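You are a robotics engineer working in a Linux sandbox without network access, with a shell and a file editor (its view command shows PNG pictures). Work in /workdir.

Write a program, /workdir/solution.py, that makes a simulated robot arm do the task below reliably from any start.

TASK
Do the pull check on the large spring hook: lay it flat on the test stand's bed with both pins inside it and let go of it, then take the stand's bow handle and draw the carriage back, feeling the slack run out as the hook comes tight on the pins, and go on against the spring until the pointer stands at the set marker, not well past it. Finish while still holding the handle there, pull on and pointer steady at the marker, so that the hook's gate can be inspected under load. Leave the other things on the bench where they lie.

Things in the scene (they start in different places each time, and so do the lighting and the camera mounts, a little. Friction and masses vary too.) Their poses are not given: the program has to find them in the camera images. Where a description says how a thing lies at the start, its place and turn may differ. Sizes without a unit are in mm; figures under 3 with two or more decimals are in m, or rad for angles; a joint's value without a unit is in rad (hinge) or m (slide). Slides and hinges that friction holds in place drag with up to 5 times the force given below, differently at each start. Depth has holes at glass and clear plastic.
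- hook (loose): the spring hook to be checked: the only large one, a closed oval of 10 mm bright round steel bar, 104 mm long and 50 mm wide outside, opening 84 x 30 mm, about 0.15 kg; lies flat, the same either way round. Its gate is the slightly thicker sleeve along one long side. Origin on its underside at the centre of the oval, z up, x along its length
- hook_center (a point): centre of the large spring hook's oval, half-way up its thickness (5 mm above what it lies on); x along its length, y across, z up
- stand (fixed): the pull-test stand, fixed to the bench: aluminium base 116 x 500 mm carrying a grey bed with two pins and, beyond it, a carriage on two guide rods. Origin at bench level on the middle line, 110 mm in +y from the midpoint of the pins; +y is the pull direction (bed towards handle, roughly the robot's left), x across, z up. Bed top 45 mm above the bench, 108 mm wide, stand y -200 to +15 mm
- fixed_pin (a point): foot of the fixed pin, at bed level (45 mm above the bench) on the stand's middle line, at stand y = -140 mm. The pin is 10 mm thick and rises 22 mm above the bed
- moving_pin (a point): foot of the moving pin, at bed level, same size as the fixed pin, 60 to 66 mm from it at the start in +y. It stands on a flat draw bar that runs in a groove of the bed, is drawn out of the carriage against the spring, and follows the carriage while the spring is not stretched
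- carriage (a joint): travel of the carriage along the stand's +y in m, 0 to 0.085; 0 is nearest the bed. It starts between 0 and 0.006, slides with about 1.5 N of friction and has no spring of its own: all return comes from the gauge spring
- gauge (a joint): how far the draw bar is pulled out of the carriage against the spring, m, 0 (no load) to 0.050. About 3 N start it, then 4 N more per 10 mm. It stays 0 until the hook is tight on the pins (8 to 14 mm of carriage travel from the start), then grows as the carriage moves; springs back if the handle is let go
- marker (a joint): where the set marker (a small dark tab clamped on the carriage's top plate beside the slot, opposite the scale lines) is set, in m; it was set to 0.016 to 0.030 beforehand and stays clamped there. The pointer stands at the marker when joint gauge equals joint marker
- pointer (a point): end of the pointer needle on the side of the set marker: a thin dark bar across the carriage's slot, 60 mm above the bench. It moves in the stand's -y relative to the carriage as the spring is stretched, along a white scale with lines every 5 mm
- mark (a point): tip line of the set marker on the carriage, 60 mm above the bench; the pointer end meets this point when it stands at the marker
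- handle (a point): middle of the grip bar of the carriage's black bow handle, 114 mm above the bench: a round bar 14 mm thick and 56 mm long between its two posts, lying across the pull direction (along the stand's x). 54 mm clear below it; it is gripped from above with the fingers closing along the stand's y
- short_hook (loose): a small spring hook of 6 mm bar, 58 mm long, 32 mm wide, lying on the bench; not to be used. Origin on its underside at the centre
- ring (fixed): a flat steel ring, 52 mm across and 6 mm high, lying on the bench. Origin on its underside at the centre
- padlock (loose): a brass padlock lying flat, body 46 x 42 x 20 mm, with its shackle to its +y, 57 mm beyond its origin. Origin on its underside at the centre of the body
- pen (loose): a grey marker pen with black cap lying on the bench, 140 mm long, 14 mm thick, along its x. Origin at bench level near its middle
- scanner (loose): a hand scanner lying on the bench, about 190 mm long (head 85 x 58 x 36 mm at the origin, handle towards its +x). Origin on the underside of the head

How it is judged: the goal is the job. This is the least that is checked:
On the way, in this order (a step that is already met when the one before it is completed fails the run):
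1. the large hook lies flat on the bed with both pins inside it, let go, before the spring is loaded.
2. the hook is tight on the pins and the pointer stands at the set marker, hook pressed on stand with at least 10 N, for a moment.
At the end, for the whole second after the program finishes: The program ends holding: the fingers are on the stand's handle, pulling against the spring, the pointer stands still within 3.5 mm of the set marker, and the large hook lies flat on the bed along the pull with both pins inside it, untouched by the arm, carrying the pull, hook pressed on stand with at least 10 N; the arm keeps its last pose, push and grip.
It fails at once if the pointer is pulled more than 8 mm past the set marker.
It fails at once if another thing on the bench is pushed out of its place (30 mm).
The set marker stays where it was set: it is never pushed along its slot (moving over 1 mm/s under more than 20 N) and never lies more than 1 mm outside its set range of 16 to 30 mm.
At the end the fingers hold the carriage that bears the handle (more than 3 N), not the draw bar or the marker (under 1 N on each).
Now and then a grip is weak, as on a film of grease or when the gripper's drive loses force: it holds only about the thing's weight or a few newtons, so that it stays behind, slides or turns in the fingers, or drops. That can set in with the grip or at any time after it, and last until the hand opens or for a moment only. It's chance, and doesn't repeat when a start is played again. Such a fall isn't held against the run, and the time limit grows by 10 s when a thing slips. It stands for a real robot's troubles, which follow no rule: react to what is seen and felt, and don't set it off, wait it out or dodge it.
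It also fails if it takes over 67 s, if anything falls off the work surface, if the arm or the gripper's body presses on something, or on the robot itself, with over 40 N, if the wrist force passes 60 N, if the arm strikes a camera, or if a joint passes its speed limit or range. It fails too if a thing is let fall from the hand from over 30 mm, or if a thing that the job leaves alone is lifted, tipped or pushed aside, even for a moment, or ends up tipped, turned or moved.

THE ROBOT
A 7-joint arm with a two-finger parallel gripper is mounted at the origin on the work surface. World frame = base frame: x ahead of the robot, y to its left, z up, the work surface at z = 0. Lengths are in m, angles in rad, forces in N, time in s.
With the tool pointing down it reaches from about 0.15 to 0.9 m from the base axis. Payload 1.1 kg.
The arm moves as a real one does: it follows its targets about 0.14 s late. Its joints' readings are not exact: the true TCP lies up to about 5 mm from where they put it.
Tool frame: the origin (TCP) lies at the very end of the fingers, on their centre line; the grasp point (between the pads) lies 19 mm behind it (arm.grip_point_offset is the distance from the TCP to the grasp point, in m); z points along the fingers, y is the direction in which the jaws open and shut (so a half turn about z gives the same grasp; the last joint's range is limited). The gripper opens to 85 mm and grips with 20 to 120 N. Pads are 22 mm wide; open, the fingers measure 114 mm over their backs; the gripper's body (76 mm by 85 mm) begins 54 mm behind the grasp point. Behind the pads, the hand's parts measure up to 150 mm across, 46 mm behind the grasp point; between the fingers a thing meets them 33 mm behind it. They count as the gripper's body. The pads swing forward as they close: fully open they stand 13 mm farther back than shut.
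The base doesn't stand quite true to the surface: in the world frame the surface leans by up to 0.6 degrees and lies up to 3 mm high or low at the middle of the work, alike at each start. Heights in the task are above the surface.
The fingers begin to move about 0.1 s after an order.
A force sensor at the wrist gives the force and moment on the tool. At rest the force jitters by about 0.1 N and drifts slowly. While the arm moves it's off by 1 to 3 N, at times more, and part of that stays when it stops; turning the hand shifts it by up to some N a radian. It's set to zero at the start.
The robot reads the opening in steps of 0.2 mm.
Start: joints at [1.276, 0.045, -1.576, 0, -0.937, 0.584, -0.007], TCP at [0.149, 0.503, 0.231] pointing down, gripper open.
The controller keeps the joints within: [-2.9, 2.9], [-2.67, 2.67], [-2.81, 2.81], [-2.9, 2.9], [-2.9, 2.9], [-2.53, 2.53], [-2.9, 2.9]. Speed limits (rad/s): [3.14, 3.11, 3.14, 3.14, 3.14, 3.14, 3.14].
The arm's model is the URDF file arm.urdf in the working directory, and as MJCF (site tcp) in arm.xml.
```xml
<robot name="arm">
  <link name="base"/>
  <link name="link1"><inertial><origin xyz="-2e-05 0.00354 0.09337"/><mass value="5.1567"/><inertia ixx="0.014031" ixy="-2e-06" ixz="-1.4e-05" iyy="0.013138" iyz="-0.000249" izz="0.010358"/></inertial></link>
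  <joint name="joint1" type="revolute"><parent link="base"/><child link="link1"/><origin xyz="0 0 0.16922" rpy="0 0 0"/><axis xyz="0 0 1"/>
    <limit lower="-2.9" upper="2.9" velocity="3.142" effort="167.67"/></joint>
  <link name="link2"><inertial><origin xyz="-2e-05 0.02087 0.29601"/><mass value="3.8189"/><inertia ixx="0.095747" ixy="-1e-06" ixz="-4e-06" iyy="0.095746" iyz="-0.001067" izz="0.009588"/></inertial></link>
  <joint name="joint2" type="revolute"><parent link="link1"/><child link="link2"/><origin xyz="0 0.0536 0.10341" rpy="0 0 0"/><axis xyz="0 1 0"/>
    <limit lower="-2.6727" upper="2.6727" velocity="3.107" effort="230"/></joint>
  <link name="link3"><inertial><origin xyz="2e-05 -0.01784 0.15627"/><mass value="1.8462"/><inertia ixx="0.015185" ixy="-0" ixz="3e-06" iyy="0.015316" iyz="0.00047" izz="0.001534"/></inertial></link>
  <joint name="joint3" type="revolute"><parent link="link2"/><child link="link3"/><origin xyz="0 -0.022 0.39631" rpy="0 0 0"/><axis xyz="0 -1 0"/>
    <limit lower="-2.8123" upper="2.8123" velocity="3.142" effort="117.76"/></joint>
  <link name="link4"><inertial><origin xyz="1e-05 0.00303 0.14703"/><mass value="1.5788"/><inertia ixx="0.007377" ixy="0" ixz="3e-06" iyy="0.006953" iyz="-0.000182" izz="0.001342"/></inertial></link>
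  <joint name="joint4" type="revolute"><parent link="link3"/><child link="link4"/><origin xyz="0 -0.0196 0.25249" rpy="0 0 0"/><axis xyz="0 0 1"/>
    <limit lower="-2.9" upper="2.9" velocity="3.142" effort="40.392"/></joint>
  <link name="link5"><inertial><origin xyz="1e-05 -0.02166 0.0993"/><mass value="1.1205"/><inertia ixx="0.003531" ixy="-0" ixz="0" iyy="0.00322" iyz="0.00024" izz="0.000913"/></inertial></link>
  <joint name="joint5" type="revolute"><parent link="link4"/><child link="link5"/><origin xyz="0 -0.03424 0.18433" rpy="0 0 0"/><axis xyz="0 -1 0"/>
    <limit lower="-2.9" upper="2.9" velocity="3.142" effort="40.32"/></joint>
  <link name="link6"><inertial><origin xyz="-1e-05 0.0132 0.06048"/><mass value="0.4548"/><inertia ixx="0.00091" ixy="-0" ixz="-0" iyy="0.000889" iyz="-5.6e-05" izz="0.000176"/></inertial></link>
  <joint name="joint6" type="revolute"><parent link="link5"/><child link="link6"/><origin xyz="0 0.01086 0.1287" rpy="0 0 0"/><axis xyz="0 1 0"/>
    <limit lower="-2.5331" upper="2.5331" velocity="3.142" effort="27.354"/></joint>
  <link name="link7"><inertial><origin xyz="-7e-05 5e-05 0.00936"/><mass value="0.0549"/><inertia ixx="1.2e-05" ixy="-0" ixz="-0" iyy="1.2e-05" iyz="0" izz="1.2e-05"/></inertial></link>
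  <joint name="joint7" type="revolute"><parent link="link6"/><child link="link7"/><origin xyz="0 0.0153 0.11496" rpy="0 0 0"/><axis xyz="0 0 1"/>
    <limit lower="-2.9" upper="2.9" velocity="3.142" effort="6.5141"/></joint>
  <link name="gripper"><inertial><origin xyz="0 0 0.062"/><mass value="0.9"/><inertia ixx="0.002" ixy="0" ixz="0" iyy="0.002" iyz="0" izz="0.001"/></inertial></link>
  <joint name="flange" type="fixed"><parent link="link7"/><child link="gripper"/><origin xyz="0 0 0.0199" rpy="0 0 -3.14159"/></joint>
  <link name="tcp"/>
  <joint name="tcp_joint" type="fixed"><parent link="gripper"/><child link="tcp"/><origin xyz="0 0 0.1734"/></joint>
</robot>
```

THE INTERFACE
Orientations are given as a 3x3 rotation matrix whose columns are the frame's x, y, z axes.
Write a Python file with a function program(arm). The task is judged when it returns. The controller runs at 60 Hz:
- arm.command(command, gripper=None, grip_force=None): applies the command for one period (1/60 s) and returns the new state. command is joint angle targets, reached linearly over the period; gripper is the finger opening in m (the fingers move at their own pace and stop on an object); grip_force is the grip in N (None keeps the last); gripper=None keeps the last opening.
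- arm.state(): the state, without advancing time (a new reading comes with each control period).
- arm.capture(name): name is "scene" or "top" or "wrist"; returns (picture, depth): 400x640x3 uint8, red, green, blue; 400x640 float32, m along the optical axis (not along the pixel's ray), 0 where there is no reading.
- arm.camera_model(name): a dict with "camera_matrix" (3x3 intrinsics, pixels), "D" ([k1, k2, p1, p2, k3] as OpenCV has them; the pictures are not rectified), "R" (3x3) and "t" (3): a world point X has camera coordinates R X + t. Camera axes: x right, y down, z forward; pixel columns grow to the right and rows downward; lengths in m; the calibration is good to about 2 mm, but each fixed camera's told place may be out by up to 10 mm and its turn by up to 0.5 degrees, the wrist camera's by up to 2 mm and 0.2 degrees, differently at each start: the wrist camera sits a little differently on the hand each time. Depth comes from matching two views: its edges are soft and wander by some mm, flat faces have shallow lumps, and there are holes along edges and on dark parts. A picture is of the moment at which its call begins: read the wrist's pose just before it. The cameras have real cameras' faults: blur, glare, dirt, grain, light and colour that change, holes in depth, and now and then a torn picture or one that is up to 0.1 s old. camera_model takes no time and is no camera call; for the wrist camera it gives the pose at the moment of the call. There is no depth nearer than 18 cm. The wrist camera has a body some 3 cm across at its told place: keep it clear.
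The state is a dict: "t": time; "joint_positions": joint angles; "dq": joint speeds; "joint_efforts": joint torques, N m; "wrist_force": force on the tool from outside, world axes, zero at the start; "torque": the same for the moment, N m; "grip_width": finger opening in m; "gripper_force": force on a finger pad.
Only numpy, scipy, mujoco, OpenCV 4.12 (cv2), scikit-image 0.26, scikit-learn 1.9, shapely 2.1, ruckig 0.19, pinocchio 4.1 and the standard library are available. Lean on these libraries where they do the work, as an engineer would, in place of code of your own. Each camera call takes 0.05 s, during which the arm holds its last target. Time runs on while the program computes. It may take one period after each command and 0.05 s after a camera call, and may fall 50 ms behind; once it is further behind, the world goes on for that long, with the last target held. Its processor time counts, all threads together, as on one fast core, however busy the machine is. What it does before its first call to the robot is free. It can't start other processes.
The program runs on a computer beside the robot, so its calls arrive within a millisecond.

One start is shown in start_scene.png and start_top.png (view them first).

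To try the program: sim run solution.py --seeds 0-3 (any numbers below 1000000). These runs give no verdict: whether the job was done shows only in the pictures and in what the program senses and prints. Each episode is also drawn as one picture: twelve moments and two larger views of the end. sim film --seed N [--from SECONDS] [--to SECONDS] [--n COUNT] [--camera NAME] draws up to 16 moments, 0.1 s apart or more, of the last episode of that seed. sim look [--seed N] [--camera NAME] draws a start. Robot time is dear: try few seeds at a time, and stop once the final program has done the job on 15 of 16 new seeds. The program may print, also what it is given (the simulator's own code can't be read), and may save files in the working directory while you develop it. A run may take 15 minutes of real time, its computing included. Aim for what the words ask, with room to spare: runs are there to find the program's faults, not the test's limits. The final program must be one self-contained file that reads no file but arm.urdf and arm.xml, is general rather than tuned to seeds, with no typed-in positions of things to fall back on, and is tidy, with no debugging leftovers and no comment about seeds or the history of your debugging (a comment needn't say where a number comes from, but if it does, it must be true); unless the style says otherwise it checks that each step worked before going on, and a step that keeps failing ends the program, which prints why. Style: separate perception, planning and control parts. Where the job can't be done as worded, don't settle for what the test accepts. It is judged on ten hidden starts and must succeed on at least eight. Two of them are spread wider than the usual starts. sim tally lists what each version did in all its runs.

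View /workdir/start_scene.png

View /workdir/start_top.png

```bash
cd /workdir; ls -la; cat arm.xml; sim --help; nproc
```

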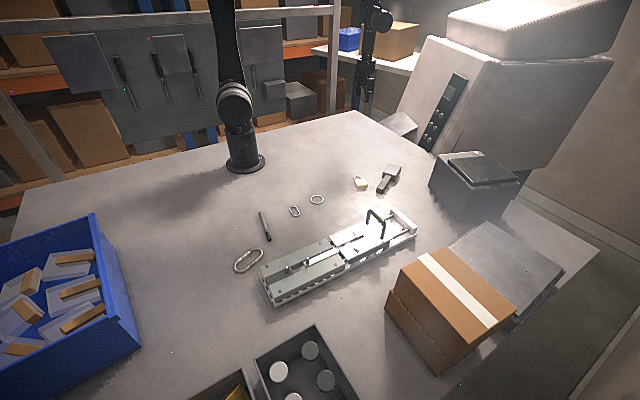

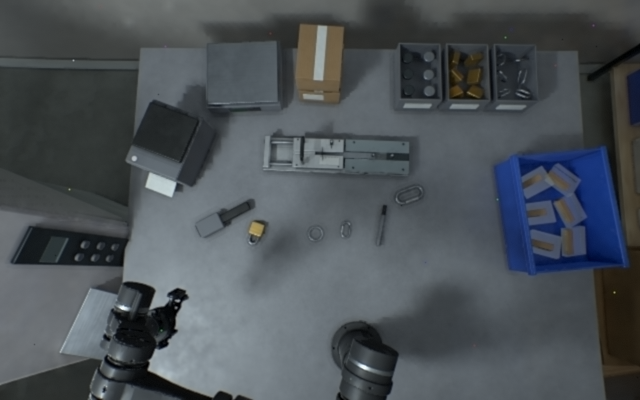

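```text
total 668
drwxr-xr-x  3 agent agent   4096 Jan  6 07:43 .
drwxr-xr-x 23 root  root    4096 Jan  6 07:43 ..
-rw-r--r--  1 agent agent   3468 Jan  1  1970 arm.urdf
-rw-r--r--  1 agent agent   2405 Jan  1  1970 arm.xml
drwxr-xr-x  2 agent agent   4096 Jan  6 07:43 pics
-rw-r--r--  1 agent agent 406003 Jan  1  1970 start_scene.png
-rw-r--r--  1 agent agent 250649 Jan  1  1970 start_top.png
<mujoco model="arm">
  <compiler angle="radian" eulerseq="XYZ"/>
  <worldbody>
    <body name="link1" pos="0 0 0.16922" euler="0 0 0">
      <joint name="joint1" axis="0 0 1" range="-2.9 2.9" armature="4.3"/>
      <inertial pos="-2e-05 0.00354 0.09337" mass="5.1567" fullinertia="0.014031 0.013138 0.010358 -2e-06 -1.4e-05 -0.000249"/>
      <body name="link2" pos="0 0.0536 0.10341" euler="0 0 0">
        <joint name="joint2" axis="0 1 0" range="-2.6727 2.6727" armature="7.18"/>
        <inertial pos="-2e-05 0.02087 0.29601" mass="3.8189" fullinertia="0.095747 0.095746 0.009588 -1e-06 -4e-06 -0.001067"/>
        <body name="link3" pos="0 -0.022 0.39631" euler="0 0 0">
          <joint name="joint3" axis="0 -1 0" range="-2.8123 2.8123" armature="2.51"/>
          <inertial pos="2e-05 -0.01784 0.15627" mass="1.8462" fullinertia="0.015185 0.015316 0.001534 -0 3e-06 0.00047"/>
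          <body name="link4" pos="0 -0.0196 0.25249" euler="0 0 0">
            <joint name="joint4" axis="0 0 1" range="-2.9 2.9" armature="0.595"/>
            <inertial pos="1e-05 0.00303 0.14703" mass="1.5788" fullinertia="0.007377 0.006953 0.001342 0 3e-06 -0.000182"/>
            <body name="link5" pos="0 -0.03424 0.18433" euler="0 0 0">
              <joint name="joint5" axis="0 -1 0" range="-2.9 2.9" armature="0.262"/>
              <inertial pos="1e-05 -0.02166 0.0993" mass="1.1205" fullinertia="0.003531 0.00322 0.000913 -0 0 0.00024"/>
              <body name="link6" pos="0 0.01086 0.1287" euler="0 0 0">
                <joint name="joint6" axis="0 1 0" range="-2.5331 2.5331" armature="0.147"/>
                <inertial pos="-1e-05 0.0132 0.06048" mass="0.4548" fullinertia="0.00091 0.000889 0.000176 -0 -0 -5.6e-05"/>
                <body name="link7" pos="0 0.0153 0.11496" euler="0 0 0">
                  <joint name="joint7" axis="0 0 1" range="-2.9 2.9" armature="0.0121"/>
                  <inertial pos="-7e-05 5e-05 0.00936" mass="0.0549" fullinertia="1.2e-05 1.2e-05 1.2e-05 -0 -0 0"/>
                  <body name="gripper" pos="0 0 0.0199" euler="0 0 -3.14159">
                    <inertial pos="0 0 0.062" mass="0.9" diaginertia="0.002 0.002 0.001"/>
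                    <site name="tcp" pos="0 0 0.1734"/>
                  </body>
                </body>
              </body>
            </body>
          </body>
        </body>
      </body>
    </body>
  </worldbody>
</mujoco>usage: sim [-h] {run,look,film,tally} ...

positional arguments:
  {run,look,film,tally}

options:
  -h, --help            show this help message and exit
4
```

```bash
cd /workdir; sim run --help; sim look --help; sim film --help; sim tally; for s in 1 2 3; do sim look --seed $s --camera top; done; sim look --seed 1 --camera wrist; ls pics; python3 -c "import matplotlib; print('mpl')"
```

```text
usage: sim run [-h] [--seeds SEEDS] [--film] program

positional arguments:
  program

options:
  -h, --help     show this help message and exit
  --seeds SEEDS
  --film
usage: sim look [-h] [--seed SEED] [--camera CAMERA]

options:
  -h, --help       show this help message and exit
  --seed SEED
  --camera CAMERA
usage: sim film [-h] [--seed SEED] [--from START] [--to STOP] [--n N]
                [--camera CAMERA]

options:
  -h, --help       show this help message and exit
  --seed SEED
  --from START
  --to STOP
  --n N
  --camera CAMERA
no runs yet
picture: /workdir/pics/look_1.png
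picture: /workdir/pics/look_2.png
picture: /workdir/pics/look_3.png
picture: /workdir/pics/look_4.png
look_1.png
look_2.png
look_3.png
look_4.png
Traceback (most recent call last):
  File "<string>", line 1, in <module>
    import matplotlib; print('mpl')
    ^^^^^^^^^^^^^^^^^
ModuleNotFoundError: No module named 'matplotlib'
```

View /workdir/pics/look_1.png

View /workdir/pics/look_2.png

View /workdir/pics/look_3.png

View /workdir/pics/look_4.png

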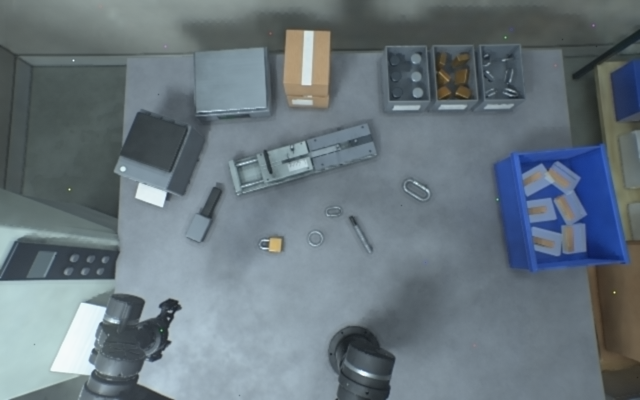

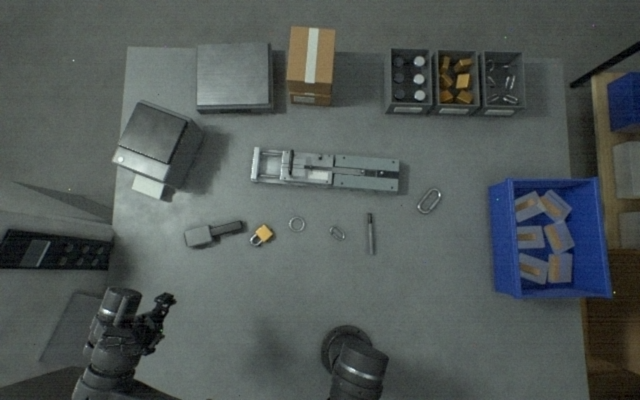

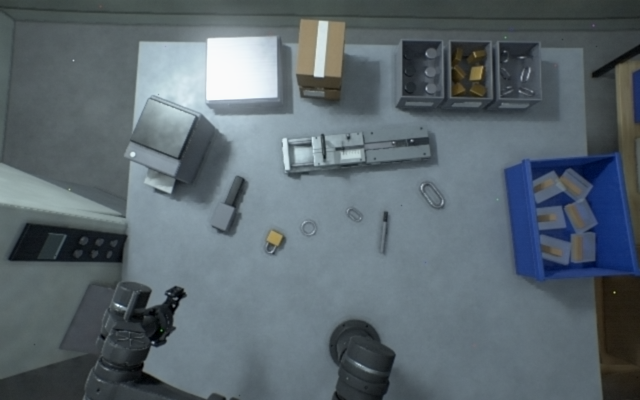

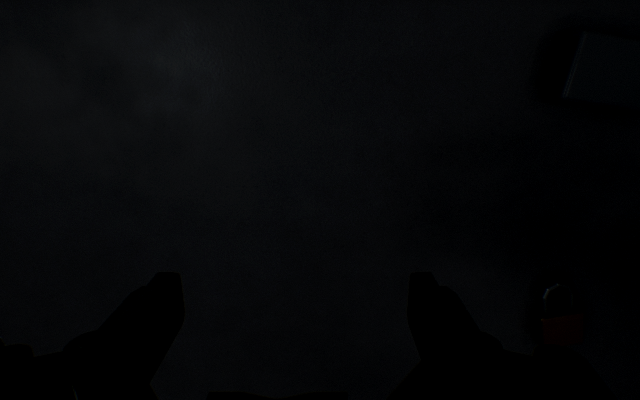

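```bash
cd /workdir; mkdir -p dev data; cat > dev/p0.py <<'E'
import numpy as np, pickle, time, os
def program(arm):
    out={}
    print(arm.state(), arm.grip_point_offset, [a for a in dir(arm) if not a.startswith('_')])
    for n in ('top','scene','wrist'):
        m=arm.camera_model(n); print(n,m)
        out[n]=[(m,)+tuple(arm.capture(n)) for i in range(3)]
    out['s']=arm.state()
    pickle.dump(out,open('data/p0_%d.pkl'%len(os.listdir('data')),'wb'))
E
sim run dev/p0.py --seeds 1; ls data pics
```

```text
seed 1: ran (1.75 s)
  peaks (forces smoothed over 0.04 s; joint_speed as a share of its limit): {'wrist_N': 0.02, 'joint_speed': 0.0}
  printed:
    {'t': 0.0, 'joint_positions': array([ 1.27550345e+00,  4.52151758e-02, -1.57653785e+00,  6.73966827e-05,
           -9.36926097e-01,  5.84404289e-01, -7.50682803e-03]), 'dq': array([-0.00162604, -0.00012355,  0.00204911,  0.00141361,  0.00055234,
            0.00106968,  0.00084649]), 'joint_efforts': array([-2.92206562e-02, -2.31594418e+01,  2.13424919e+01, -6.95579859e-01,
            1.48999969e+00,  2.49871833e-02,  3.78309578e-03]), 'wrist_force': array([0., 0., 0.]), 'torque': array([ 0.00208771, -0.00477659,  0.0014132 ]), 'gripper_force': 0.0, 'grip_width': 0.085476} 0.0187 ['PlanningError', 'camera_model', 'capture', 'command', 'grip_point_offset', 'state']
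    top {'camera_matrix': array([[366.47777778,   0.        , 319.5       ],
           [  0.        , 366.47777778, 199.5       ],
           [  0.        ,   0.        ,   1.        ]]), 'D': array([-0.05,  0.06,  0.  ,  0.  ,  0.  ]), 'R': array([[-0.01989124, -0.99975432, -0.00977931],
           [-0.99124654,  0.02099695, -0.13034351],
           [ 0.13051682,  0.00710102, -0.99142067]]), 't': array([0.12637076, 0.49316484, 1.18910606])}
    scene {'camera_matrix': array([[275.22222222,   0.        , 319.5       ],
           [  0.        , 275.22222222, 199.5       ],
           [  0.        ,   0.        ,   1.        ]]), 'D': array([-0.0033,  0.0014,  0.    ,  0.    ,  0.    ]), 'R': array([[ 0.58708649,  0.8094299 ,  0.0123564 ],
           [ 0.53020553, -0.37293876, -0.76144519],
           [-0.61172832,  0.45358561, -0.64811152]]), 't': array([-0.38192615, -0.15135589,  1.18452217])}
    wrist {'camera_matrix': array([[388.8 ,   0.  , 320.45],
           [  0.  , 388.44, 201.48],
           [  0.  ,   0.  ,   1.  ]]), 'D': array([-0.05332,  0.06138, -0.0001 ,  0.00027, -0.02009]), 'R': array([[ 0.95897751, -0.28347931,  0.00127057],
           [-0.27095047, -0.91525763,  0.29814311],
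           [-0.0833545 , -0.2862568 , -0.95452033]]), 't': array([-0.00844454,  0.46118959,  0.53447074])}
1 run
data:
p0_0.pkl

pics:
look_1.png
look_2.png
look_3.png
look_4.png
```

```bash
cd /workdir; cat > dev/v.py <<'E'
import numpy as np, pickle, cv2, mujoco
def cloud(m,d):
    v,u=np.mgrid[:400,:640]
    n=cv2.undistortPoints(np.stack([u,v],-1).reshape(-1,1,2).astype(np.float64),m['camera_matrix'],m['D']).reshape(400,640,2)
    P=np.dstack([n*d[...,None],d]); P=(P-m['t'])@m['R']; P[d==0]=np.nan; return P
def hcol(z,lo=-0.01,hi=0.13):
    c=cv2.applyColorMap(np.clip(np.nan_to_num((z-lo)/(hi-lo))*255,0,255).astype(np.uint8),cv2.COLORMAP_TURBO); c[np.isnan(z)]=0; return c
E
cat > dev/t.py <<'E'
from v import *
o=pickle.load(open('data/p0_0.pkl','rb'))
rows=[]
for n in ('top','scene','wrist'):
    m,im,d=o[n][2]
    P=cloud(m,d)
    rows.append(np.hstack([im[...,::-1],hcol(P[...,2])]))
    print(n,[x[1].mean() for x in o[n]], -m['R'].T@m['t'])
cv2.imwrite('pics/a.png',np.vstack(rows))
m,im,d=o['top'][2];P=cloud(m,d)
cv2.imwrite('pics/b.png',cv2.resize(np.vstack([im[110:270,180:460,::-1],hcol(P[110:270,180:460,2],-0.015,0.06)]),None,fx=4,fy=4,interpolation=cv2.INTER_NEAREST))
M=mujoco.MjModel.from_xml_path('arm.xml');D=mujoco.MjData(M);D.qpos[:]=o['s']['joint_positions'];mujoco.mj_forward(M,D)
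R=D.site_xmat[0].reshape(3,3);p=D.site_xpos[0];m=o['wrist'][0][0]
print(R,p);print(R.T@m['R'].T,R.T@(-m['R'].T@m['t']-p))
E
python3 dev/t.py
```

View /workdir/pics/a.png

View /workdir/pics/b.png

```text
top [np.float64(115.73734505208333), np.float64(115.82106119791666), np.float64(115.37047786458334)] [0.33616327 0.10754089 1.24442098]
scene [np.float64(94.058796875), np.float64(95.80529427083333), np.float64(94.57555598958334)] [ 1.02907917 -0.28458624  0.65717249]
wrist [np.float64(7.07196875), np.float64(7.081579427083334), np.float64(7.078850260416667)] [0.17760821 0.57270932 0.37267342]
[[ 2.83840671e-01  9.58871322e-01 -5.11697641e-04]
 [ 9.58870293e-01 -2.83841118e-01 -1.40762247e-03]
 [-1.49496965e-03 -9.11111594e-05 -9.99998878e-01]] [0.14887414 0.50299715 0.23056976]
[[ 3.75035621e-04 -9.54965828e-01 -2.96715565e-01]
 [ 9.99999002e-01 -4.60532171e-05  1.41217565e-03]
 [-1.36224419e-03 -2.96715798e-01  9.54964858e-01]] [ 0.07478839  0.00775214 -0.14221633]
```

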